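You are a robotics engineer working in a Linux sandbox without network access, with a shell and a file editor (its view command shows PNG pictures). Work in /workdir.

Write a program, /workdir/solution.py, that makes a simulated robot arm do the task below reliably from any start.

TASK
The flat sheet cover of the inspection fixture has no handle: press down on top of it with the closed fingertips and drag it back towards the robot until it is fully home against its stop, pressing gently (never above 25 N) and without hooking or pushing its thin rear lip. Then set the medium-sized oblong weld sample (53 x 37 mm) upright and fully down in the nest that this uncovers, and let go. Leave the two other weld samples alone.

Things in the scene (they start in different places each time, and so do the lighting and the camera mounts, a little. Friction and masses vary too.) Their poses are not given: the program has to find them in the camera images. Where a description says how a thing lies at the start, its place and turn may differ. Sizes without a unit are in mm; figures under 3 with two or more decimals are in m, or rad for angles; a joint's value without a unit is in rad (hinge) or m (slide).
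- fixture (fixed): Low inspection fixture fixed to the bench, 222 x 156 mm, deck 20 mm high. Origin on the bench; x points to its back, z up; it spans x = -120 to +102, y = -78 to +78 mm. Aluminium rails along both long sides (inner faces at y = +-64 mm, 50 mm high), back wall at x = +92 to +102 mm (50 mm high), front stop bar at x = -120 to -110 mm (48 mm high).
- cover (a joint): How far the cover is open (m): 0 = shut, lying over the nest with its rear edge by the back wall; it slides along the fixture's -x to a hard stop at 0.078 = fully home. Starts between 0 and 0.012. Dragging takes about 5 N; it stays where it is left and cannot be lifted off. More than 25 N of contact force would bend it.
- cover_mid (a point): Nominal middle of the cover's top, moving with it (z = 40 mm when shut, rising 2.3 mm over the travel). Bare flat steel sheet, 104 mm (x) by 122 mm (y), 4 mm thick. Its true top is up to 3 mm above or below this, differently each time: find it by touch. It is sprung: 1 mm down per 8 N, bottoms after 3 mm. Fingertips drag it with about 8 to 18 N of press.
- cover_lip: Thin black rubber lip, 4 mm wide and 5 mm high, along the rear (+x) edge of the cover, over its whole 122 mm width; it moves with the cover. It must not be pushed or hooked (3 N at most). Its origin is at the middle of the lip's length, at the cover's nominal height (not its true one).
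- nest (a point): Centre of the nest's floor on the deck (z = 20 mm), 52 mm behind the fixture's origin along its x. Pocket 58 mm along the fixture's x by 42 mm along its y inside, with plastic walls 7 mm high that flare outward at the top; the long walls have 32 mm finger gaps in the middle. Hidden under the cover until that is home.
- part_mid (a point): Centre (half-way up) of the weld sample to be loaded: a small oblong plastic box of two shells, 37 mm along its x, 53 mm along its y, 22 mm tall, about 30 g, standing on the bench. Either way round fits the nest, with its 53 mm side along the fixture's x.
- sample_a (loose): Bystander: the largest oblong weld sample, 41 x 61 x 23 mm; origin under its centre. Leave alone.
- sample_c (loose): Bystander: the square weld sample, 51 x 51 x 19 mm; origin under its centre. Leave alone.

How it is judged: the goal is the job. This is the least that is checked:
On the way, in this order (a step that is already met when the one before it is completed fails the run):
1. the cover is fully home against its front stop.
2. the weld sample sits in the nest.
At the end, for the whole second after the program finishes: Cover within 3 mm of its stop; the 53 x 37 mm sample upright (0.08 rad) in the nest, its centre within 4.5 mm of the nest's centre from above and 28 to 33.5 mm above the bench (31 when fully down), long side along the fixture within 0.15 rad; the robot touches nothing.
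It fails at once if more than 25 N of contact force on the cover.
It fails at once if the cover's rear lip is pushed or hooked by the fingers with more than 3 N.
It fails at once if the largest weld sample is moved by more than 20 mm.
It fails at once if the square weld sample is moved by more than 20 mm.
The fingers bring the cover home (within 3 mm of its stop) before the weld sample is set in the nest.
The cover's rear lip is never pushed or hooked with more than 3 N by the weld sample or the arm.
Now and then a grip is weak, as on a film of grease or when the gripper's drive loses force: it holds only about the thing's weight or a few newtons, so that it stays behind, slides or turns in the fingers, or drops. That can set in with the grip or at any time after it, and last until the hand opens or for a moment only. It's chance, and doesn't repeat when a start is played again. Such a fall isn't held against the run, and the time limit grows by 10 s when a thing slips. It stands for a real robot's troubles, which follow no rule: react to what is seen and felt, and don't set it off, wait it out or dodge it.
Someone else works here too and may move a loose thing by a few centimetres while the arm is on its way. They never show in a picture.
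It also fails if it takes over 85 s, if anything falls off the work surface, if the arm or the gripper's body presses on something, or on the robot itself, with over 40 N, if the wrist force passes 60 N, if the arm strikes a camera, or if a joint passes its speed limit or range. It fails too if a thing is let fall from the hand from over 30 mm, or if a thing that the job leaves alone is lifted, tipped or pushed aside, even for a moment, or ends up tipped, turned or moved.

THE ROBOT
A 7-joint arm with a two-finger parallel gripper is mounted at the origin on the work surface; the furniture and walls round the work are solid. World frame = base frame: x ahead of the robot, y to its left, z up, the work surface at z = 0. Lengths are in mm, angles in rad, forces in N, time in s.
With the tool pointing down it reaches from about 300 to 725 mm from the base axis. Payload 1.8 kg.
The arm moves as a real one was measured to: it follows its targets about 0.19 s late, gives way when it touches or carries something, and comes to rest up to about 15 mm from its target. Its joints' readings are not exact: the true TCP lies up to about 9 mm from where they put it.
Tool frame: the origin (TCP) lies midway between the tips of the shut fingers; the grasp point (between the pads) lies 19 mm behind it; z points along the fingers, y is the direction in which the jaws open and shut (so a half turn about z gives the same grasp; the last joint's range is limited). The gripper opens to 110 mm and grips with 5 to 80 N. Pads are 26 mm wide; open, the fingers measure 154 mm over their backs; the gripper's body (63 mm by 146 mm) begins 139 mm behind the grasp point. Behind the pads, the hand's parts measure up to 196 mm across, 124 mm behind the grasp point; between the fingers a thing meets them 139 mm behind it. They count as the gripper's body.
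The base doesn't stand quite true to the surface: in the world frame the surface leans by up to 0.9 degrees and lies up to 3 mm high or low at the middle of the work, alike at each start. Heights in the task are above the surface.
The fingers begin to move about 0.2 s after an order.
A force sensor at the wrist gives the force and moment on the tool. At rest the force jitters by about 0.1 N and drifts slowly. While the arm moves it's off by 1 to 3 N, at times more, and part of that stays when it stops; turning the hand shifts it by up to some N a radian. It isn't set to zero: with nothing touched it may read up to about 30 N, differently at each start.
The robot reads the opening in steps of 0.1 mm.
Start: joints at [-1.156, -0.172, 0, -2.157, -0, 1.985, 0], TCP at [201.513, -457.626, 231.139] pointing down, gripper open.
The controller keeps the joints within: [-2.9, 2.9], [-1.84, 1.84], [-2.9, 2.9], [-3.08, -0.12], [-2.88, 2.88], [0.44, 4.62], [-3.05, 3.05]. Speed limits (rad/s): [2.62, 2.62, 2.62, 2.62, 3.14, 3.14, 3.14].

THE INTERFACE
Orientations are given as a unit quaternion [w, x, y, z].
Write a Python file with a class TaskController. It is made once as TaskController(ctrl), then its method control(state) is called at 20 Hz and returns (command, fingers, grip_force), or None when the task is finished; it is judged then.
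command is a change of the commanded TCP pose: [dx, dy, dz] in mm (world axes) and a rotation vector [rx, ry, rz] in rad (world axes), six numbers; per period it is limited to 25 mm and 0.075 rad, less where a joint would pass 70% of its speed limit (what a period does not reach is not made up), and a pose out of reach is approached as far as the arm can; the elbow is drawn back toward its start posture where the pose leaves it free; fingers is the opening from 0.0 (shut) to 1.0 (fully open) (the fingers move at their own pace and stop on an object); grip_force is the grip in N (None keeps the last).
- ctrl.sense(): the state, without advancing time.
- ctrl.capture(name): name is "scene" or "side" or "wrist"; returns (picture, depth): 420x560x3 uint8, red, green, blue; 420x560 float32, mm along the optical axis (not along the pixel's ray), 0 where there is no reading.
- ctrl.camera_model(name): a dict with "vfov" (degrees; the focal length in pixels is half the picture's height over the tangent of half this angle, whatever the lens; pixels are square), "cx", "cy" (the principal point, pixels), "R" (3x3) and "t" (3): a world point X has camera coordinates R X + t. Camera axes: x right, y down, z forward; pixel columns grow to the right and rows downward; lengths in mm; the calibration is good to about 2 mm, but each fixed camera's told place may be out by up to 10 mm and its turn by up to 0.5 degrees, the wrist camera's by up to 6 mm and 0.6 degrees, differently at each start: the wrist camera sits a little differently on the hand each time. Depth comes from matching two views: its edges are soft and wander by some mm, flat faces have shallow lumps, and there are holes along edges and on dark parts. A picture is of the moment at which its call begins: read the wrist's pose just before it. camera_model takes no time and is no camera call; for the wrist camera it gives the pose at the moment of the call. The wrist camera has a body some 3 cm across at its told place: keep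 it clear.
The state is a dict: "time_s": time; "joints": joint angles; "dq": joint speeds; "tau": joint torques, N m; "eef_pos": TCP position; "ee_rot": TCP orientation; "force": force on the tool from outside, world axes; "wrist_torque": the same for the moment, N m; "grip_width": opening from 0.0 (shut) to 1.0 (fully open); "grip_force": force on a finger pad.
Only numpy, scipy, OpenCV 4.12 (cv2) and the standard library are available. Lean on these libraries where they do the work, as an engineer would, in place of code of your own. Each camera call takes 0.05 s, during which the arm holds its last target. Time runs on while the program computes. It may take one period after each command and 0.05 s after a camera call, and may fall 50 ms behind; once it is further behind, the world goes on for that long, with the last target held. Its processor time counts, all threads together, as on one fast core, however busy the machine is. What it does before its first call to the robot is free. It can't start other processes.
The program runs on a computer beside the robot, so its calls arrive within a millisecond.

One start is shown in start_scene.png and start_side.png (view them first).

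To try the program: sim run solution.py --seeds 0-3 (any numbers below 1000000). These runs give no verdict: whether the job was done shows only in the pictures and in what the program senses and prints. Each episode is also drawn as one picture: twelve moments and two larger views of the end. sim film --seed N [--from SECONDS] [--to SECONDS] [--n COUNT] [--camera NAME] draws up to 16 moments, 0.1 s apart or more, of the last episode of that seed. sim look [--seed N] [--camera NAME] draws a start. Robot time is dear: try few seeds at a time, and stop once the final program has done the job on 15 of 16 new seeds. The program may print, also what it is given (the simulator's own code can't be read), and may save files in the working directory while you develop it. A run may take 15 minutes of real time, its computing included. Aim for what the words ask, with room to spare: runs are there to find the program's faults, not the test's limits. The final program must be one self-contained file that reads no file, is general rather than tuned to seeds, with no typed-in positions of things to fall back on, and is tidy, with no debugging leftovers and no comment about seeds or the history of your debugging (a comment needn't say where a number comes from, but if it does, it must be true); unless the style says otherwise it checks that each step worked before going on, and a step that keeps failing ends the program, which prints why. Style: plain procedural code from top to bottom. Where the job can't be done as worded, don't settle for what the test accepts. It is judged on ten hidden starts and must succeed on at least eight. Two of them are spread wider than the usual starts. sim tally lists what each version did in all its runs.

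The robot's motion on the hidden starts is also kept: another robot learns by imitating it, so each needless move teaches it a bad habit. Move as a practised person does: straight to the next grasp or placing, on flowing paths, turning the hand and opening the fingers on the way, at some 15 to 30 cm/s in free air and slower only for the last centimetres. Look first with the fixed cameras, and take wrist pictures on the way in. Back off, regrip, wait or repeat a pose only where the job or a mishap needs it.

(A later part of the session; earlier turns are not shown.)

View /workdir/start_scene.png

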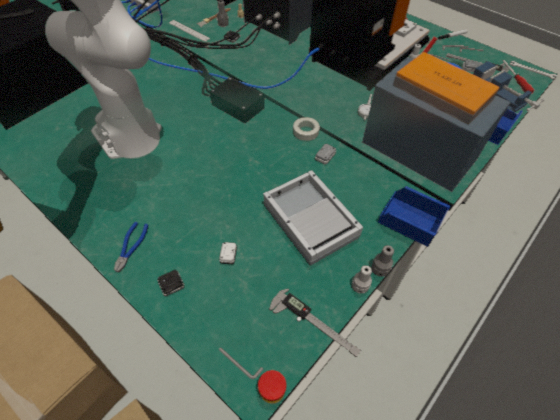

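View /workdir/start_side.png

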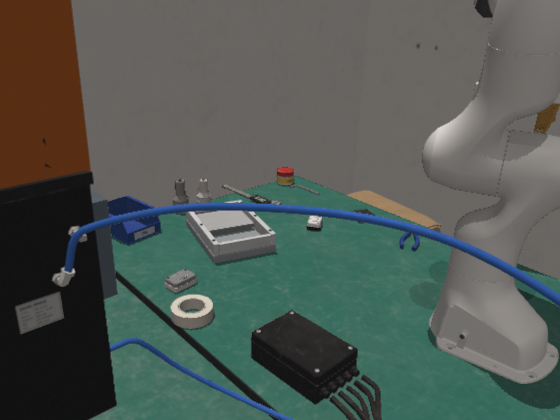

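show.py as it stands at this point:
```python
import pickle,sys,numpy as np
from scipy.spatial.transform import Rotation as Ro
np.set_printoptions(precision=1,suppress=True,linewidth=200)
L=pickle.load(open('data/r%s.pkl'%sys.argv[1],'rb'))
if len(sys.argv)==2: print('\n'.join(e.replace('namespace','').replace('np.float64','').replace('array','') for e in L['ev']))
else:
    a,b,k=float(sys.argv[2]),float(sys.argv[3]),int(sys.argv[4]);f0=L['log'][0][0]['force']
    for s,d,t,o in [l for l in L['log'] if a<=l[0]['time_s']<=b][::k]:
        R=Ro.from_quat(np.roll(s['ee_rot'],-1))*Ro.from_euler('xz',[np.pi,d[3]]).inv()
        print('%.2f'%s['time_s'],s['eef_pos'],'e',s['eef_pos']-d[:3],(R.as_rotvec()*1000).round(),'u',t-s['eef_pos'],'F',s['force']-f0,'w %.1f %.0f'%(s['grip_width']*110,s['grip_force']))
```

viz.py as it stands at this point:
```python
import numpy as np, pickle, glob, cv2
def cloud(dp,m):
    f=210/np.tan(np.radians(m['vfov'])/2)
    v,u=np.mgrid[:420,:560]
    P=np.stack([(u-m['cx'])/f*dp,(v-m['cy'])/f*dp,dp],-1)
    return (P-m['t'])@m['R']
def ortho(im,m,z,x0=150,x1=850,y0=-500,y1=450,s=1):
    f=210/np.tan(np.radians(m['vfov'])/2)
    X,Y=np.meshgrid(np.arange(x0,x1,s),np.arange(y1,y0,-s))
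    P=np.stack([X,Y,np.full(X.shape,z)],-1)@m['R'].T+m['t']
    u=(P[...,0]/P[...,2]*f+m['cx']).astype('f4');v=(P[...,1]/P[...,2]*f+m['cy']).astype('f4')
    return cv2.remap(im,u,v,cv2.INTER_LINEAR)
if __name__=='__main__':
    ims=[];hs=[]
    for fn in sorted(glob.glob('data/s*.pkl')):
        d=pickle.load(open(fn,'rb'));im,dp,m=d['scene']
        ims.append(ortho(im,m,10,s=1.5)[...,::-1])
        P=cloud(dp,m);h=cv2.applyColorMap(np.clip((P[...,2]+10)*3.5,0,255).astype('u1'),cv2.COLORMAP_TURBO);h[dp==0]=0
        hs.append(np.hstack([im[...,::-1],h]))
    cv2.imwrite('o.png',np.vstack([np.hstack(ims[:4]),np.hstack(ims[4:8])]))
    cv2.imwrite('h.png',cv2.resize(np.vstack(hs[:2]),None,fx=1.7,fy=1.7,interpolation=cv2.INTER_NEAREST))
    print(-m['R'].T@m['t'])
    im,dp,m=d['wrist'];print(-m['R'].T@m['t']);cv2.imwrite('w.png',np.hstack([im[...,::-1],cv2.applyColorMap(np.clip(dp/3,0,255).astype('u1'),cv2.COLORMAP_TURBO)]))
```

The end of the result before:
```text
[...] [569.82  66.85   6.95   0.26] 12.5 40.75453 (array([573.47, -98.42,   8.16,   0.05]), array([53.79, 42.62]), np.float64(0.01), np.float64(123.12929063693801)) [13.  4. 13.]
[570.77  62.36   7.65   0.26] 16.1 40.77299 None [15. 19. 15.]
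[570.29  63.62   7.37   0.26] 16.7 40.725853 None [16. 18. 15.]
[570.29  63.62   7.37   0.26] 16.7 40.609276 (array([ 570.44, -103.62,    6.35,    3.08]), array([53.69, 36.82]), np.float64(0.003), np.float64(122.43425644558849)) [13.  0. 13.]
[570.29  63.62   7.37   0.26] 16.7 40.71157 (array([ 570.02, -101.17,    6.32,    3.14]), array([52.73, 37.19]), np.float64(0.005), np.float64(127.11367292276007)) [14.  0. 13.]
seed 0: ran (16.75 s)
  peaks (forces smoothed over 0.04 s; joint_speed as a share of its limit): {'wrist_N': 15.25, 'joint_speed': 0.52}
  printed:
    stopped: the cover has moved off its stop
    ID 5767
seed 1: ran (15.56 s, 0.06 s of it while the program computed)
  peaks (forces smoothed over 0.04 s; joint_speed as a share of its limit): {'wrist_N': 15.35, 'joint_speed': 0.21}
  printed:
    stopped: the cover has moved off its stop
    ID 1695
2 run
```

```bash
cd /workdir; python3 show.py 5767; python3 show.py 5767 0 20 2;  python3 show.py 1695
```

```bash
cd /workdir; ls -t pics | head -3; cat > vw.py <<'E'
import pickle,sys,numpy as np,cv2
from viz import cloud
L=pickle.load(open('data/r%s.pkl'%sys.argv[1],'rb'));T=[]
for k in sys.argv[2:]:
    n,im,dp,m,st=L['views'][int(k)];P=cloud(dp,m);z=P[...,2]
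    h=cv2.applyColorMap(np.clip((z+10)*2.2,0,255).astype('u1'),cv2.COLORMAP_TURBO);h[dp==0]=0
    T.append(np.vstack([im[60:380,100:460,::-1],h[60:380,100:460]]))
cv2.imwrite('a.png',cv2.resize(np.hstack(T),None,fx=1.4,fy=1.4))
E
python3 vw.py 5767 -7 -4 -2 -1
```

View /workdir/a.png

```text
0.05 fit_fixture 0 [594.23  65.99  13.53  -0.28]
0.05 sample_candidates 0 [([ 621.95, -178.02,    9.06,    1.17]), ([ 432.17, -172.87,   10.76,    0.98]), ([490.72, 317.28,  18.77,   1.42]), ([707.36, -83.86,   9.97,   3.16])]
0.10 calibrate_wrist_camera 1 [-2.89  1.   -3.05]
0.10 >> touch_cover
2.85 fit_fixture 2 [603.57  59.18   3.91  -0.26]
2.85 find_lip 2 80.58482142857143
2.85 cover_height 2 39.111313
2.85 find_lip 2 80.68
3.15 fit_fixture 3 [604.89  59.87   4.43  -0.26]
3.15 find_lip 3 81.04629629629629
3.15 cover_height 3 39.085884
3.15 find_lip 3 81.04629629629629
3.45 fit_fixture 4 [605.99  60.48   4.44  -0.26]
3.45 find_lip 4 80.6875
3.45 cover_height 4 39.088875
3.45 find_lip 4 80.6875
4.25 << touch_cover [  4.04  10.83 -19.08]
4.25 >> drag_cover
6.40 << drag_cover None
6.45 fit_fixture 5 [603.05  63.71   5.91  -0.26]
6.45 find_lip 5 10.00390625
6.45 cover_height 5 39.65418
6.45 find_lip 5 10.052083333333334
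7.05 >> reach_sample
8.35 find_sample 6 None
8.65 find_sample 7 None
8.95 find_sample 8 (pose=([ 630.49, -185.77,    4.53,    1.15]), tilt=(0.004185386046034705), mismatch=(0.8111975694788373), size=([52.81, 36.21]))
8.95 room_for_fingers 8 263.35934830222016
9.25 find_sample 9 (pose=([ 630.98, -186.04,    4.36,    1.2 ]), tilt=(0.001106003158290894), mismatch=(1.109809056118498), size=([53.61, 36.07]))
9.25 room_for_fingers 9 261.3622460477936
9.55 find_sample 10 (pose=([ 630.88, -185.76,    4.19,    1.16]), tilt=(0.0017974362064650173), mismatch=(1.8612211849595754), size=([52.44, 35.23]))
9.55 room_for_fingers 10 260.5247197932285
9.85 find_sample 11 (pose=([ 631.69, -184.86,    4.69,    1.21]), tilt=(0.002518223607522107), mismatch=(1.0113170721879792), size=([53.93, 36.59]))
9.85 room_for_fingers 11 259.9678485611106
10.15 find_sample 12 (pose=([ 631.09, -184.62,    4.44,    1.18]), tilt=(0.00015351603817481685), mismatch=(1.460133952029063), size=([54.37, 36.49]))
10.15 room_for_fingers 12 260.2745948350446
10.35 << reach_sample (([ 631.09, -184.62,    4.44,    1.18]), True)
10.35 >> close_on_sample
10.75 << close_on_sample True
10.75 >> carry_to_nest
11.45 sample_in_hand 13 (offset=(1.918751442061942), hang=(5.7498536133910365), pitch=(0.013878187910732429), size=(46.65029487609863))
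11.75 sample_in_hand 14 (offset=(2.005298815193112), hang=(5.8698565398597005), pitch=(0.016389237970493957), size=(47.02250595092774))
12.05 sample_in_hand 15 (offset=(1.7326756384288808), hang=(5.865717568191624), pitch=(0.01572801539024689), size=(47.39658027648925))
12.35 sample_in_hand 16 (offset=(1.9541655717530029), hang=(5.869139547846411), pitch=(0.014029392241964605), size=(46.70386072158814))
12.65 sample_in_hand 17 (offset=(1.4908574606029235), hang=(5.740208230168498), pitch=(0.01310509771967919), size=(47.204843559265136))
12.65 fit_fixture 17 [603.52  60.47   5.27  -0.27]
12.95 sample_in_hand 18 (offset=(1.7502038414984358), hang=(5.950694403274152), pitch=(0.017472986165754295), size=(47.66425415039062))
12.95 fit_fixture 18 [604.46  60.47   5.53  -0.27]
13.25 sample_in_hand 19 (offset=(1.6589302571888074), hang=(5.85310221815532), pitch=(0.016026214347342124), size=(46.88860506057739))
13.25 fit_fixture 19 [603.93  60.48   5.49  -0.26]
13.55 sample_in_hand 20 (offset=(1.5352375704527728), hang=(5.907044647729614), pitch=(0.017184844507880936), size=(47.04188915252685))
13.55 fit_fixture 20 [603.61  60.57   5.5   -0.26]
14.40 << carry_to_nest True
14.40 >> let_go
15.40 << let_go None
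15.45 fit_fixture 21 [604.11  60.48   5.34  -0.27]
15.45 find_lip 21 11.057692307692308
15.45 cover_height 21 41.28363
15.45 find_lip 21 11.839285714285714
15.45 find_sample 21 (pose=([654.94,  48.35,  26.42,   2.89]), tilt=(0.004131827074800589), mismatch=(1.6280108252730754), size=([54.22, 35.92]))
15.45 sits_in_nest 21 True
0.10 [ 201.8 -458.1  232. ] e [-0. -0. -0.] [-2. -1. -0.] u [0. 0. 0.] F [0. 0. 0.] w 109.9 0
0.20 [ 201.8 -458.1  232. ] e [ 0. -0.  0.] [-2. -1.  0.] u [ 0.6  0.7 -0.2] F [-0.2  0.1 -0.2] w 109.9 0
0.30 [ 201.9 -458.1  232. ] e [ 0.1  0.  -0. ] [-2. -1.  0.] u [ 3.9  4.8 -1. ] F [-0.3 -0.  -0.1] w 109.9 0
0.40 [ 203.  -457.6  232. ] e [0.9 0.2 0.1] [-2. -0.  2.] u [ 9.9 13.5 -3.2] F [-0.8 -0.1  0.2] w 84.2 0
0.50 [ 207.1 -455.3  231.5] e [ 2.3 -0.8  0.3] [-1.  1.  6.] u [16.  26.8 -6.5] F [-1.  -0.6  0.6] w 44.3 0
0.60 [ 214.7 -448.1  228.6] e [ 2.9 -2.  -0.7] [ 3.  5. 12.] u [22.2 40.  -6.8] F [-1.3 -1.4  0.3] w 8.4 0
0.70 [ 225.7 -433.5  223.9] e [ 2.5 -1.2 -2.3] [12. 12. 14.] u [27.6 44.1 -3.9] F [-1.7 -1.  -0.2] w 1.0 0
0.80 [ 241.4 -414.5  220.1] e [ 3.4  0.  -2.3] [14. 12. 11.] u [27.  41.6 -3.7] F [-1.  -0.1 -0.7] w 0.4 0
0.90 [ 259.1 -394.8  217.6] e [ 5.3  0.7 -0.5] [ 7.  9. 12.] u [21.9 40.8 -7.7] F [-0.5 -0.4 -0.2] w 0.4 0
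1.00 [ 274.2 -373.8  214.8] e [4.7 2.8 0.8] [ 5.  9. 14.] u [ 22.2  36.6 -10.9] F [-0.   0.7 -0.3] w 0.4 0
1.10 [ 287.5 -354.   210.3] e [2.2 3.6 0.5] [ 7. 10. 11.] u [ 27.9  33.6 -10.2] F [-0.8  0.6 -0.2] w 0.4 0
1.20 [ 302.4 -337.2  205.2] e [ 1.4  1.5 -0.4] [4. 7. 9.] u [29.8 38.3 -7.9] F [-0.5  0.6 -0.5] w 0.4 0
1.30 [ 318.9 -318.9  200.2] e [ 2.1  0.8 -1.2] [4. 7. 9.] u [27.5 40.7 -6.1] F [-1.8 -0.4 -0.4] w 0.4 0
1.40 [ 335.4 -298.   196.2] e [ 2.9  2.7 -1.1] [ 7.  9. 10.] u [25.5 35.8 -6.3] F [-0.6  1.3 -0.6] w 0.4 0
1.50 [ 351.5 -278.6  192.8] e [ 3.2  3.2 -0.3] [ 4.  7. 10.] u [24.4 33.8 -8. ] F [-0.5  1.2 -0. ] w 0.4 0
1.60 [ 366.1 -260.7  189.3] e [2.1 2.2 0.4] [-0.  4.  9.] u [26.1 36.5 -9.5] F [-0.7  0.8 -0.1] w 0.4 0
1.70 [ 378.8 -241.8  186.2] e [-0.9  2.1  1.5] [-1.  3.  7.] u [ 32.7  36.6 -11.5] F [-1.5 -0.  -0.3] w 0.4 0
1.80 [ 393.2 -222.8  183. ] e [-2.3  2.2  2.5] [-5.  2.  6.] u [ 36.5  35.8 -14.2] F [-1.8  0.3  0.1] w 0.4 0
1.90 [ 409.1 -203.6  177.7] e [-2.1  2.4  1.3] [-9. -2.  7.] u [ 35.3  35.6 -12.2] F [-0.8  0.   0.1] w 0.4 0
2.00 [ 423.5 -183.4  171.5] e [-3.5  3.6 -0.6] [-6.  0.  6.] u [37.9 32.6 -7.5] F [-1.5  0.2 -0.4] w 0.4 0
2.10 [ 438.3 -164.1  167.4] e [-4.4  3.9 -0.6] [-0.  1.  4.] u [41.4 31.2 -7.2] F [-2.   0.2  0. ] w 0.4 0
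2.20 [ 456.3 -145.7  165.1] e [-2.2  3.4  1.3] [ 4. -6.  1.] u [ 36.8  32.6 -11.7] F [-2.4 -0.5  0.2] w 0.4 0
2.30 [ 473.  -126.3  161.9] e [-1.3  3.9  2.3] [ 6. -8.  0.] u [ 33.6  31.2 -14.4] F [-1.5  0.5  0.8] w 0.4 0
2.40 [ 486.6 -106.8  156.9] e [-3.4  4.3  1.5] [ 5. -2.  1.] u [ 39.1  29.6 -12.6] F [-1.8  0.1 -0.6] w 0.4 0
2.50 [501.8 -87.9 151.8] e [-4.   4.3  0.6] [ 3. -2.  1.] u [ 41.6  29.3 -10.3] F [-2.3  0.1 -0.5] w 0.4 0
2.60 [518.3 -69.8 148. ] e [-3.2  3.4  1. ] [ 4. -5.  1.] u [ 39.1  30.6 -11.2] F [-2.1 -0.6 -0.4] w 0.4 0
2.70 [534.3 -52.3 144.8] e [-3.   1.9  2. ] [ 4. -5.  1.] u [ 39.4  33.5 -13.7] F [-2.1  0.2 -0.6] w 0.4 0
2.85 [558.4 -24.2 138.6] e [-2.5  1.6  2.1] [ 3. -6.  1.] u [ 30.7  25.3 -12.5] F [-1.9 -1.   0.4] w 0.4 0
2.95 [573.4  -4.9 133.5] e [-3.2  1.9  1.1] [ 6. -7. -3.] u [ 38.6  30.3 -12. ] F [-2.1  0.1  0.1] w 0.4 0
3.05 [589.7  12.3 129.1] e [-2.6  0.2  0.9] [  5. -12.  -0.] u [ 37.5  26.7 -10. ] F [-2.7 -1.2  0.2] w 0.4 0
3.20 [614.7  38.5 124.2] e [0.  1.8 1.6] [  9. -16.   1.] u [ 19.4   5.3 -16.3] F [-1.8  0.5  0. ] w 0.4 0
3.30 [625.3  48.8 119.3] e [-1.8  3.1 -0.3] [ 11. -10.  -7.] u [ 13.8  -8.6 -22.8] F [-1.9  0.8  0.4] w 0.4 0
3.45 [633.7  48.2 104.5] e [-2.9 -1.8 -3.5] [  2.   0. -14.] u [  7.5  -4.9 -20. ] F [-2.1 -0.2  0.8] w 0.4 0
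3.55 [633.6  46.   92.1] e [-4.  -4.3 -1.6] [  0.  15. -15.] u [ 10.5   4.4 -28.4] F [-2.3 -1.4 -0.4] w 0.4 0
3.65 [638.1  47.8  79.8] e [-0.2 -2.8  2. ] [  4.   8. -13.] u [  4.6   2.2 -29.3] F [-2.6 -0.7  0.1] w 0.4 0
3.75 [642.   50.8  65.8] e [ 3.2 -0.   2. ] [ 6. -2. -8.] u [ -6.8  -4.3 -20.8] F [-1.6 -0.2 -0.3] w 0.4 0
3.85 [637.5  51.7  52.4] e [-1.5  0.7 -2.4] [ 3. 12. -4.] u [ 3.3 -6.1 -4.1] F [-2.3 -0.2 -1.1] w 0.4 0
3.95 [635.9  50.6  45.4] e [-3.3 -0.6 -4.9] [-0. 17. -3.] u [11.6 -3.2  5.9] F [-3.3  0.  -1.2] w 0.4 0
4.05 [641.7  49.5  45.9] e [ 2.2 -1.8 -1.9] [-2.  0. -4.] u [-0.8  0.2  1.3] F [-2.  -0.5 -0. ] w 0.4 0
4.15 [644.   49.1  46.3] e [ 4.6 -2.3  1. ] [-4. -7. -3.] u [-10.1   1.6  -5.9] F [-2.7 -0.6  0.2] w 0.4 0
4.25 [642.4  49.2  44.6] e [0. 0. 0.] [-8. -4. -1.] u [-6.8  2.5 -7.6] F [-1.2 -0.8  2.4] w 0.4 2
4.35 [642.5  49.2  44. ] e [ 0.1  0.1 -0.6] [-11.  -4.  -0.] u [ -7.    2.3 -11.4] F [-2.5 -1.   5.4] w 0.4 3
4.45 [642.5  49.2  43.6] e [ 0.1  0.  -1. ] [-11.  -4.  -1.] u [ -7.    2.2 -14.8] F [-3.3 -0.4  7.4] w 0.4 4
4.55 [642.5  49.2  43.2] e [ 0.2  0.  -1.5] [-11.  -4.  -2.] u [ -7.8   2.2 -17.2] F [-3.9 -0.3  9.8] w 0.4 5
4.65 [642.5  49.2  42.9] e [ 0.1  0.  -1.7] [-12.  -4.  -2.] u [-11.5   3.  -18.7] F [-4.  -0.5 11. ] w 0.4 6
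4.75 [642.4  49.3  42.7] e [-0.   0.2 -1.9] [-12.  -7.  -2.] u [-17.9   4.4 -19.7] F [-3.4 -1.2 12.1] w 0.4 6
4.85 [642.1  49.5  42.6] e [-0.3  0.3 -2. ] [-13. -14.  -2.] u [-26.    6.1 -20.4] F [-1.8 -1.9 11.9] w 0.4 6
4.95 [641.8  49.8  42.7] e [-0.6  0.6 -1.9] [-13. -26.  -2.] u [-33.9   7.6 -21.4] F [ 0.4 -2.1 11.3] w 0.4 6
5.05 [641.3  50.1  42.8] e [-1.   0.9 -1.9] [-14. -41.  -1.] u [-41.8   9.1 -22.7] F [ 2.5 -2.9 11. ] w 0.4 6
5.15 [639.5  50.8  42.7] e [-2.8  1.6 -2. ] [-13. -53.  -1.] u [-48.3  10.2 -24. ] F [ 2.7 -3.2 11.3] w 0.4 6
5.25 [635.1  52.1  42.7] e [-7.3  3.  -2. ] [-13. -60.   0.] u [-52.2  10.6 -25. ] F [ 3.4 -3.9 12.4] w 0.4 6
5.35 [628.8  54.   42.8] e [-13.6   4.8  -1.9] [-13. -63.   1.] u [-54.2  10.5 -25.8] F [ 3.6 -2.9 13.3] w 0.4 7
5.45 [621.5  56.1  42.9] e [-20.9   6.9  -1.7] [-12. -65.   3.] u [-55.2  10.3 -26.3] F [ 3.3 -3.1 13.4] w 0.4 7
5.55 [613.8  58.3  43.1] e [-28.6   9.1  -1.6] [-12. -66.   4.] u [-55.8   9.9 -26.7] F [ 3.5 -2.8 14.1] w 0.4 7
5.65 [605.9  60.5  43.2] e [-36.5  11.4  -1.4] [-11. -67.   6.] u [-56.2   9.5 -26.7] F [ 3.2 -2.8 14. ] w 0.4 7
5.75 [597.9  62.8  43.5] e [-44.5  13.7  -1.2] [-10. -68.   7.] u [-54.9   8.7 -26.8] F [ 3.7 -3.  13.9] w 0.4 7
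5.85 [590.1  65.   43.7] e [-52.3  15.9  -0.9] [-10. -68.   9.] u [-51.2   7.3 -27. ] F [ 3.6 -2.5 13.5] w 0.4 7
5.95 [583.1  67.   44. ] e [-59.2  17.8  -0.7] [ -9. -68.  10.] u [-47.2   5.9 -27.2] F [ 3.7 -2.1 13.6] w 0.4 7
6.05 [577.7  68.5  44.1] e [-64.6  19.3  -0.5] [ -8. -67.  10.] u [-44.7   5.1 -27.4] F [ 3.1 -1.8 13.4] w 0.4 7
6.15 [573.8  69.6  44.2] e [-68.6  20.4  -0.4] [ -8. -67.  10.] u [-43.7   4.8 -27.6] F [ 3.3 -1.6 13.5] w 0.4 7
6.25 [571.2  70.3  44.4] e [-71.2  21.2  -0.3] [ -8. -68.  10.] u [-43.9   4.9 -27.8] F [ 4.  -2.1 12.9] w 0.4 7
6.35 [569.5  70.7  44.3] e [-72.9  21.6  -0.3] [ -7. -71.  10.] u [-45.2   5.2 -28.2] F [ 4.4 -2.  13.4] w 0.4 7
6.50 [566.9  71.4  44.3] e [-1.8  0.4  0. ] [ -7. -74.  10.] u [-38.3   4.2 -24.7] F [ 4.2 -2.1 13.3] w 0.4 7
6.60 [565.8  71.7  44.8] e [-3.   0.8  0.5] [ -7. -75.  10.] u [-25.7   2.6 -18.1] F [ 2.5 -2.1 11.2] w 0.4 6
6.70 [566.2  71.5  45.3] e [-2.6  0.6  1. ] [ -6. -75.   7.] u [-14.6   1.4 -11.6] F [ 0.7 -0.7  9.1] w 0.4 5
6.80 [565.8  71.2  46.7] e [-2.9  0.3  2.4] [ -6. -67.   3.] u [-2.8  0.4 -4.8] F [-1.  -0.1  3.5] w 0.4 2
6.90 [564.4  70.2  47.4] e [-4.3 -0.7  3.1] [ -8. -48.   0.] u [4.3 0.7 4.4] F [-2.9 -0.1  1. ] w 0.4 0
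7.00 [565.9  68.6  49.3] e [-2.8 -2.3  4.4] [-10. -32.  -1.] u [ 2.8  2.3 15.2] F [-2.4 -0.2 -0.7] w 0.4 0
7.10 [569.2  67.4  54.2] e [ 0.5 -3.5  4.3] [-10. -25.  -2.] u [-2.6  4.4 25.6] F [-2.7 -0.3 -0.2] w 0.4 0
7.20 [572.   67.2  62.5] e [ 3.3 -3.7  1. ] [-10. -19.  -2.] u [-8.1  3.5 35.4] F [-2.2 -0.4 -0.9] w 0.4 0
7.30 [573.   68.   74.5] e [ 4.2 -2.9 -2.6] [ -9. -14.   4.] u [-9.2 -4.7 39.5] F [-2.1 -0.2 -1.2] w 9.5 0
7.40 [573.2  66.5  90.6] e [ 4.1 -2.9 -2.2] [ -9. -13.  16.] u [ -7.2 -15.   27.7] F [-2.5  0.6  0.5] w 45.6 0
7.50 [573.9  60.4 106.5] e [ 3.7 -3.4  1.8] [-10. -17.  21.] u [ -4.8 -24.2   7.6] F [-2.7  0.6  1.3] w 60.0 0
7.60 [574.8  49.1 115.7] e [ 2.2 -3.4  5.5] [ -9. -19.  18.] u [ -0.8 -31.3  -7.1] F [-3.   0.5  1.3] w 61.8 0
7.70 [575.9  32.6 116.3] e [-0.3 -3.8  5.3] [ -9. -15.  12.] u [  4.5 -33.3  -8.4] F [-3.2  0.2  0.1] w 62.0 0
7.80 [577.8  12.5 113. ] e [-2.3 -5.   2.1] [-11. -11.   5.] u [  9.5 -30.3  -1.4] F [-3.1 -0.5 -0.1] w 62.0 0
7.90 [582.   -7.5 110.6] e [-2.2 -6.1 -0.3] [-11.  -8.   4.] u [  9.4 -27.    4.2] F [-3.3 -0.8 -0.1] w 62.0 0
8.00 [587.3 -25.9 111.2] e [-1.  -5.4  0.3] [-10.  -7.   5.] u [  6.7 -27.5   2.7] F [-3.8 -2.  -0.3] w 62.0 0
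8.10 [591.9 -43.4 113.4] e [-0.5 -3.8  2.5] [-10.  -7.   4.] u [  5.5 -30.6  -2.6] F [-3.  -1.6  0.6] w 62.0 0
8.20 [595.5 -61.3 114.3] e [-0.9 -2.7  3.4] [-11.  -7.   4.] u [  6.5 -32.6  -5.2] F [-4.  -1.5  0.6] w 62.0 0
8.35 [599.9 -90.1 112.5] e [-2.6 -2.9  1.6] [-11.  -3.   3.] u [  7.9 -22.3  -2.5] F [-4.3 -3.7  0.4] w 62.0 0
8.45 [ 603.8 -108.3  111.3] e [-2.8 -2.   0.4] [-10.  -1. -16.] u [ 10.5 -27.8   0.6] F [-4.2 -3.8  0.1] w 62.0 0
8.55 [ 608.2 -123.7  111.3] e [-2.5  1.6  0.4] [-10.  -1. -21.] u [ 10.3 -35.6   1.1] F [-3.2 -3.3 -0.6] w 62.0 0
8.70 [ 614.7 -150.5  113.2] e [-1.9  2.1  2.3] [-9. -1. -5.] u [  6.3 -24.5  -3.6] F [-2.9 -4.8  0.5] w 62.0 0
8.80 [ 617.7 -167.4  113.2] e [-1.8 -1.   2.3] [ -9.  -1. -24.] u [ 4.3 -5.  -4.9] F [-2.5 -4.9  0.1] w 62.0 0
8.95 [ 620.3 -179.   109.9] e [-1.4 -2.4 -1. ] [ -7.   1. -13.] u [ 2.4 10.  -0.1] F [-3.9 -5.8 -0.4] w 62.0 0
9.05 [ 622.  -177.   108.2] e [ 0.   1.  -2.7] [-5.  4.  6.] u [0.8 4.1 5.4] F [-3.2 -4.7 -0.6] w 62.0 0
9.15 [ 623.9 -174.3  108.8] e [ 1.9  3.7 -2.1] [-3.  2. 10.] u [-1.  -6.2 -0.9] F [-2.6 -3.1 -0. ] w 62.0 0
9.30 [ 624.2 -177.6  109.1] e [1.  1.6 0.6] [-2.  0.  6.] u [  1.6  -5.6 -24.2] F [-2.9 -4.1  0.4] w 62.0 0
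9.40 [ 621.6 -181.2  104. ] e [-4.8  0.9  3.7] [-0.  8.  8.] u [ 12.3  -1.1 -38.9] F [-3.7 -4.7  2. ] w 62.0 0
9.55 [ 623.9 -183.    81.6] e [-6.4  2.5  3.5] [ 3. 12. 15.] u [ 17.8  -1.8 -33.1] F [-2.9 -3.9  0.4] w 62.0 0
9.65 [ 629.1 -184.    61.7] e [-1.6  1.8 -0.6] [2. 6. 1.] u [  3.7  -1.1 -17.9] F [-1.9 -5.1 -0.4] w 62.0 0
9.75 [ 628.7 -183.6   45.6] e [-2.2  2.3 -4.1] [  6.  14. -13.] u [ 4.9 -2.4 -1.5] F [-3.1 -4.6 -1.9] w 62.0 0
9.90 [ 629.9 -183.8   38.3] e [-1.1  2.2 -3. ] [ 6. 12. -7.] u [ 8.5 -4.8 -0.9] F [-3.3 -3.9 -1. ] w 62.0 0
10.00 [ 634.4 -185.1   39.3] e [3.5 0.8 2.6] [ 2. -1.  7.] u [ -3.3  -1.7 -15.8] F [-2.5 -3.9  0.1] w 62.0 0
10.15 [ 632.4 -185.7   33.4] e [1.5 0.  7. ] [ 2.  1. 20.] u [ -3.7   0.1 -24.1] F [-2.8 -3.7  0.7] w 62.0 0
10.25 [ 629.3 -185.2   22.7] e [-1.8  0.2  3.3] [4. 6. 8.] u [  6.8  -0.6 -16.1] F [-4.3 -4.   0. ] w 62.0 0
10.35 [ 630.3 -185.1   12.5] e [-1.2  0.  -1.3] [  3.   2. -11.] u [ 6.  -0.6 -1.3] F [-3.1 -4.7 -1.4] w 62.0 0
10.45 [ 631.4 -184.8    7.4] e [-0.2  0.1 -4. ] [  3.   0. -19.] u [ 2.3 -0.4  8. ] F [-2.8 -3.9 -1.5] w 62.0 0
10.55 [ 632.  -184.3    8. ] e [ 0.5  0.5 -3.2] [ 3. -1. -6.] u [ 2.5 -1.9  8.4] F [-2.9 -4.  -0.3] w 62.0 0
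10.65 [ 633.5 -184.3   10.1] e [ 2.3  0.3 -1.1] [ 2. -4.  8.] u [-2.2 -1.8  4.6] F [-2.7 -4.2 -0.7] w 36.1 5
10.75 [ 634.1 -184.8   11.3] e [ 3.  -0.2  0.2] [ 1. -6. 16.] u [-4.9 -0.9  2. ] F [-3.1 -4.1  0.1] w 34.9 25
10.85 [ 633.8 -185.8   11.3] e [ 2.7 -1.2  0.1] [-0. -6. 10.] u [-5.3  1.3  3.5] F [-3.1 -4.3 -0.4] w 34.9 25
10.95 [ 633.6 -186.3   11.3] e [ 2.6 -1.7  0.2] [-1. -5.  5.] u [-6.2  3.4  9.8] F [-2.8 -4.3 -0.4] w 34.9 25
11.05 [ 634.2 -185.7   12. ] e [ 3.1 -1.1  0.2] [-2. -6.  6.] u [-8.3  2.6 21.5] F [-2.8 -4.  -1.1] w 34.9 25
11.15 [ 634.9 -185.1   16. ] e [ 3.8 -0.5 -0.9] [-3. -8.  5.] u [-11.6   1.6  34.3] F [-3.  -4.  -1.9] w 34.9 25
11.25 [ 632.9 -184.8   25.6] e [ 1.8 -0.2 -2.8] [-2. -4.  3.] u [-7.9  3.  43.5] F [-3.  -3.8 -1.7] w 34.9 25
11.35 [ 631.4 -185.1   41.7] e [ 0.3 -0.5 -2.2] [-3. -0. -2.] u [-3.  10.  41.1] F [-3.7 -4.5 -1.1] w 34.9 25
11.50 [ 634.3 -182.1   70.7] e [ 2.9 -0.9  3.2] [ -6.  -9. -17.] u [-8.3 27.3 12.3] F [-2.9 -4.9 -0.4] w 34.9 25
11.60 [ 635.4 -173.6   82.7] e [ 3.3 -0.4  4. ] [ -5. -12. -11.] u [-9.7 36.1 -1.4] F [-3.8 -5.3  1.4] w 34.9 25
11.75 [ 637.1 -149.6   84.8] e [2.9 2.4 1. ] [  1.  -3. -14.] u [-8.  27.7 -1.6] F [-2.6 -5.3 -0. ] w 34.9 25
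11.85 [ 638.  -131.    82.1] e [ 2.1  3.2 -1.8] [ 1.  3. 15.] u [-7.7 28.7  4.8] F [-3.5 -3.3 -0. ] w 34.9 25
11.95 [ 638.4 -114.5   80.4] e [ 0.8  1.7 -3.6] [ 2.  8. 26.] u [-5.4 31.   9.3] F [-2.1 -3.6 -1.3] w 34.9 25
12.10 [640.  -90.   82.6] e [-0.1 -0.7 -1.3] [ 1.  7. -3.] u [-2.9 39.   6.4] F [-3.4 -3.  -1.1] w 34.9 25
12.20 [641.8 -70.8  85.4] e [0.  0.5 1.5] [-0.  5.  3.] u [-3.3 38.8 -0.6] F [-3.2 -3.7  1. ] w 34.9 25
12.35 [643.1 -38.   85.4] e [-1.3  6.3  1.5] [ 1.  6. -6.] u [-2.4 19.5 -2. ] F [-2.6 -0.6 -0.7] w 34.9 25
12.45 [642.9 -20.7  84.1] e [-3.2  5.6  0.2] [-1.  7.  8.] u [ 3.4 23.7  1.9] F [-4.2 -0.3 -0. ] w 34.9 25
12.55 [643.5  -8.   84. ] e [-4.2  0.3  0.1] [-2.  6. 10.] u [ 6.5 35.   2.4] F [-3.2 -1.   0.5] w 34.9 25
12.70 [645.   15.8  85. ] e [-5.3 -2.6  1.1] [-3.  2. -4.] u [ 8.4 33.   0.1] F [-2.9 -1.9 -0.3] w 34.9 25
12.80 [645.8  34.4  86. ] e [-5.9  0.9  2.1] [-3. -1. 22.] u [10.3 12.7 -2.6] F [-3.3  0.4 -0.2] w 34.9 25
12.95 [649.2  50.4  86.3] e [-3.8  3.5  2.4] [-2. -6. 11.] u [ 7.7 -9.4 -4.7] F [-2.7  1.1  0.2] w 34.9 25
13.05 [651.4  47.8  84.6] e [-1.5 -1.2  0.7] [-4. -6. -2.] u [ 3.8 -4.1 -7. ] F [-2.2 -0.   0. ] w 34.9 25
13.15 [652.3  42.   81.7] e [-0.2 -6.  -1.8] [-6. -3. -6.] u [ 1.9  9.6 -9.2] F [-1.7 -1.6 -0.2] w 34.9 25
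13.30 [650.2  42.6  75.6] e [-2.1 -4.5 -1.6] [-4.  6. -6.] u [  6.8  10.8 -15. ] F [-2.1 -0.9 -0.7] w 34.9 25
13.40 [650.3  45.8  71. ] e [-2.3 -1.3  2.6] [-1.  8. -2.] u [ 10.    3.6 -21.5] F [-2.8 -0.   0.3] w 34.9 25
13.55 [655.7  46.7  59. ] e [ 2.8 -0.3  4. ] [-2. -3. -0.] u [ -1.    1.3 -17.4] F [-2.  -0.1  0.1] w 34.9 25
13.65 [654.3  45.9  48.7] e [ 1.5 -1.2 -1.7] [-3.  4. -3.] u [-2.   4.8 -4.6] F [-2.5 -0.5 -1.2] w 34.9 25
13.75 [652.2  45.6  42.1] e [-0.4 -1.7 -6.3] [-4. 10. -5.] u [3.1 6.6 7.8] F [-2.6 -0.4 -1.5] w 34.9 25
13.85 [653.9  46.4  41.8] e [ 1.4 -0.9 -4.3] [-3.  4. -6.] u [1.3 5.9 6.1] F [-2.6 -0.4 -0.4] w 34.9 25
13.95 [655.8  47.6  43.4] e [ 3.4  0.3 -0.2] [-2. -2. -5.] u [-0.6  4.6 -2.6] F [-2.9 -0.3  0.2] w 34.9 25
14.05 [655.8  48.5  43.4] e [3.4 1.1 2.3] [-1. -2. -4.] u [-0.6  3.8 -7.9] F [-2.5 -0.1 -0.2] w 34.9 25
14.15 [655.1  48.9  42. ] e [2.8 1.4 3.4] [ 0. -0. -4.] u [  0.1   3.4 -11.3] F [-2.6  0.1  0. ] w 34.9 25
14.25 [654.7  49.   39. ] e [2.4 1.6 2.8] [ 1.  1. -5.] u [  0.5   3.2 -11.6] F [-2.3 -0.5  0.1] w 34.9 25
14.35 [654.7  49.2  34.5] e [2.4 1.8 0.9] [ 1. -0. -4.] u [ 0.5  3.  -8.5] F [-2.2 -0.5 -0.2] w 34.9 25
14.45 [654.5  49.4  31.8] e [ 0.   0.1 -0.5] [ 2. -0. -4.] u [ 0.7  2.8 -5.9] F [-2.4 -0.6  2.6] w 34.9 25
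14.55 [654.8  49.5  31.8] e [ 0.3  0.2 -0.4] [ 2. -1. -4.] u [ 0.4  2.7 -6. ] F [-2.8 -0.7  2.6] w 34.9 25
14.65 [654.8  49.7  31.8] e [0. 0. 0.] [ 3. -1. -4.] u [ 0.4  2.6 -5.9] F [-2.4 -0.8  0.2] w 43.4 0
14.75 [654.3  50.1  30.6] e [-0.6  0.4 -1.1] [ 4.  1. -4.] u [0.7 0.5 0.3] F [-2.6 -0.5 -0.1] w 50.9 0
14.85 [654.1  50.1  30.3] e [-0.7  0.4 -1.5] [ 4.  1. -4.] u [ 0.7 -0.4  9. ] F [-2.1 -0.4  0.3] w 51.9 0
14.95 [654.6  49.2  31.1] e [-0.3 -0.4 -1.3] [ 4.  0. -5.] u [ 0.3  0.4 20.9] F [-2.7 -0.5 -0.8] w 52.0 0
15.05 [656.9  48.6  35.3] e [ 2.1 -1.1 -2.1] [ 5. -6. -6.] u [-3.5  1.6 33.3] F [-2.9 -0.9 -0.7] w 52.0 0
15.15 [659.9  48.7  45.3] e [ 5.1 -1.  -3.6] [  7. -15.  -7.] u [-12.1   1.6  40.5] F [-2.7 -0.2 -1.3] w 52.0 0
15.25 [658.1  49.6  60.8] e [ 3.3 -0.  -3.7] [ 8. -7. -5.] u [-9.  -0.3 36.2] F [-2.2 -0.1 -0.8] w 52.0 0
15.35 [657.3  50.9  79.1] e [ 2.4  1.2 -0.8] [10. -6. -4.] u [-5.7 -3.1 18.4] F [-2.3 -0.7  0.2] w 52.0 0
0.05 fit_fixture 0 [570.51  67.92   3.39   0.25]
0.05 sample_candidates 0 [([571.84, -97.82,   0.91,  -0.02]), ([530.85, 302.42,   6.95,   1.55]), ([ 610.42, -214.  ,   -0.88,    0.05])]
0.10 calibrate_wrist_camera 1 [-2.34 -4.29 -1.5 ]
0.10 >> touch_cover
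2.85 fit_fixture 2 [568.62  61.32   6.08   0.26]
2.85 find_lip 2 84.08854166666667
2.85 cover_height 2 38.536797
2.85 find_lip 2 84.45833333333333
3.15 fit_fixture 3 [570.51  62.4    7.03   0.26]
3.15 find_lip 3 84.99431818181819
3.15 cover_height 3 38.585888
3.15 find_lip 3 84.99404761904762
3.45 fit_fixture 4 [571.08  63.13   7.29   0.26]
3.45 find_lip 4 85.69642857142857
3.45 cover_height 4 38.587032
3.45 find_lip 4 85.69642857142857
4.30 << touch_cover [ 3.09 -8.32 -5.07]
4.30 >> drag_cover
6.55 << drag_cover None
6.60 fit_fixture 5 [567.64  65.99   4.7    0.26]
6.60 find_lip 5 10.710227272727273
6.60 cover_height 5 39.140873
6.60 find_lip 5 10.708333333333334
7.20 >> reach_sample
7.90 find_sample 6 (pose=([ 571.73, -101.41,    5.81,    0.02]), tilt=(0.0010825179909246495), mismatch=(1.1954390355762634), size=([52.66, 38.15]))
7.90 room_for_fingers 6 124.921204545693
8.20 find_sample 7 None
8.50 find_sample 8 (pose=([ 569.01, -102.03,    4.08,    0.02]), tilt=(0.004722494856655996), mismatch=(0.8612544982640844), size=([53.17, 36.15]))
8.50 room_for_fingers 8 126.0661645662043
8.80 find_sample 9 (pose=([ 569.31, -101.7 ,    4.03,    0.04]), tilt=(0.004318774658648133), mismatch=(0.5912144619986551), size=([53.21, 37.55]))
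8.80 room_for_fingers 9 128.9713699651628
9.10 find_sample 10 (pose=([ 569.55, -100.78,    4.01,    0.01]), tilt=(0.0034000202013722983), mismatch=(0.9779607144844966), size=([53.66, 36.28]))
9.10 room_for_fingers 10 127.89342221068816
9.45 << reach_sample (([ 569.55, -100.78,    4.01,    0.01]), True)
9.45 >> close_on_sample
9.85 << close_on_sample True
9.85 >> carry_to_nest
10.55 sample_in_hand 11 (offset=(-1.3293643655063885), hang=(6.502474554824596), pitch=(0.011178198252851742), size=(46.684097347259524))
10.85 sample_in_hand 12 (offset=(-1.2921881979869334), hang=(6.495630416460884), pitch=(0.009991972116976139), size=(46.61613815307617))
11.15 sample_in_hand 13 (offset=(-1.2906900467334936), hang=(6.62203054009257), pitch=(0.014030336256138285), size=(46.644283294677734))
11.15 fit_fixture 13 [569.19  62.65   4.41   0.26]
11.45 sample_in_hand 14 (offset=(-1.4114281907906705), hang=(6.662454620289586), pitch=(0.018049121034809542), size=(46.21348518371582))
11.45 fit_fixture 14 [569.98  62.99   5.11   0.26]
11.75 sample_in_hand 15 (offset=(-1.1801527135573082), hang=(6.574324066730166), pitch=(0.00935741433070133), size=(47.01705635070801))
11.75 fit_fixture 15 [570.06  63.19   5.22   0.26]
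12.05 sample_in_hand 16 (offset=(-1.3136701559876771), hang=(6.688493301893781), pitch=(0.01340143079336357), size=(47.00536010742188))
12.05 fit_fixture 16 [569.77  63.25   5.1    0.26]
12.35 sample_in_hand 17 (offset=(-1.1653666395992508), hang=(12.840935275860755), pitch=(-0.05838208918618036), size=(51.707181968688964))
12.35 fit_fixture 17 [569.52  63.85   5.12   0.26]
13.15 << carry_to_nest True
13.15 >> let_go
14.15 << let_go None
14.20 fit_fixture 18 [569.83  63.2    5.12   0.26]
14.20 find_lip 18 11.85576923076923
14.20 cover_height 18 40.91732
14.20 find_lip 18 12.642857142857142
14.20 find_sample 18 (pose=([617.53,  74.91,  27.41,   0.21]), tilt=(0.04342050748140937), mismatch=(0.7125465846948412), size=([53.32, 36.36]))
14.20 sits_in_nest 18 True
```

```text
film_12_1.png
film_12_0.png
film_10_1.png
```

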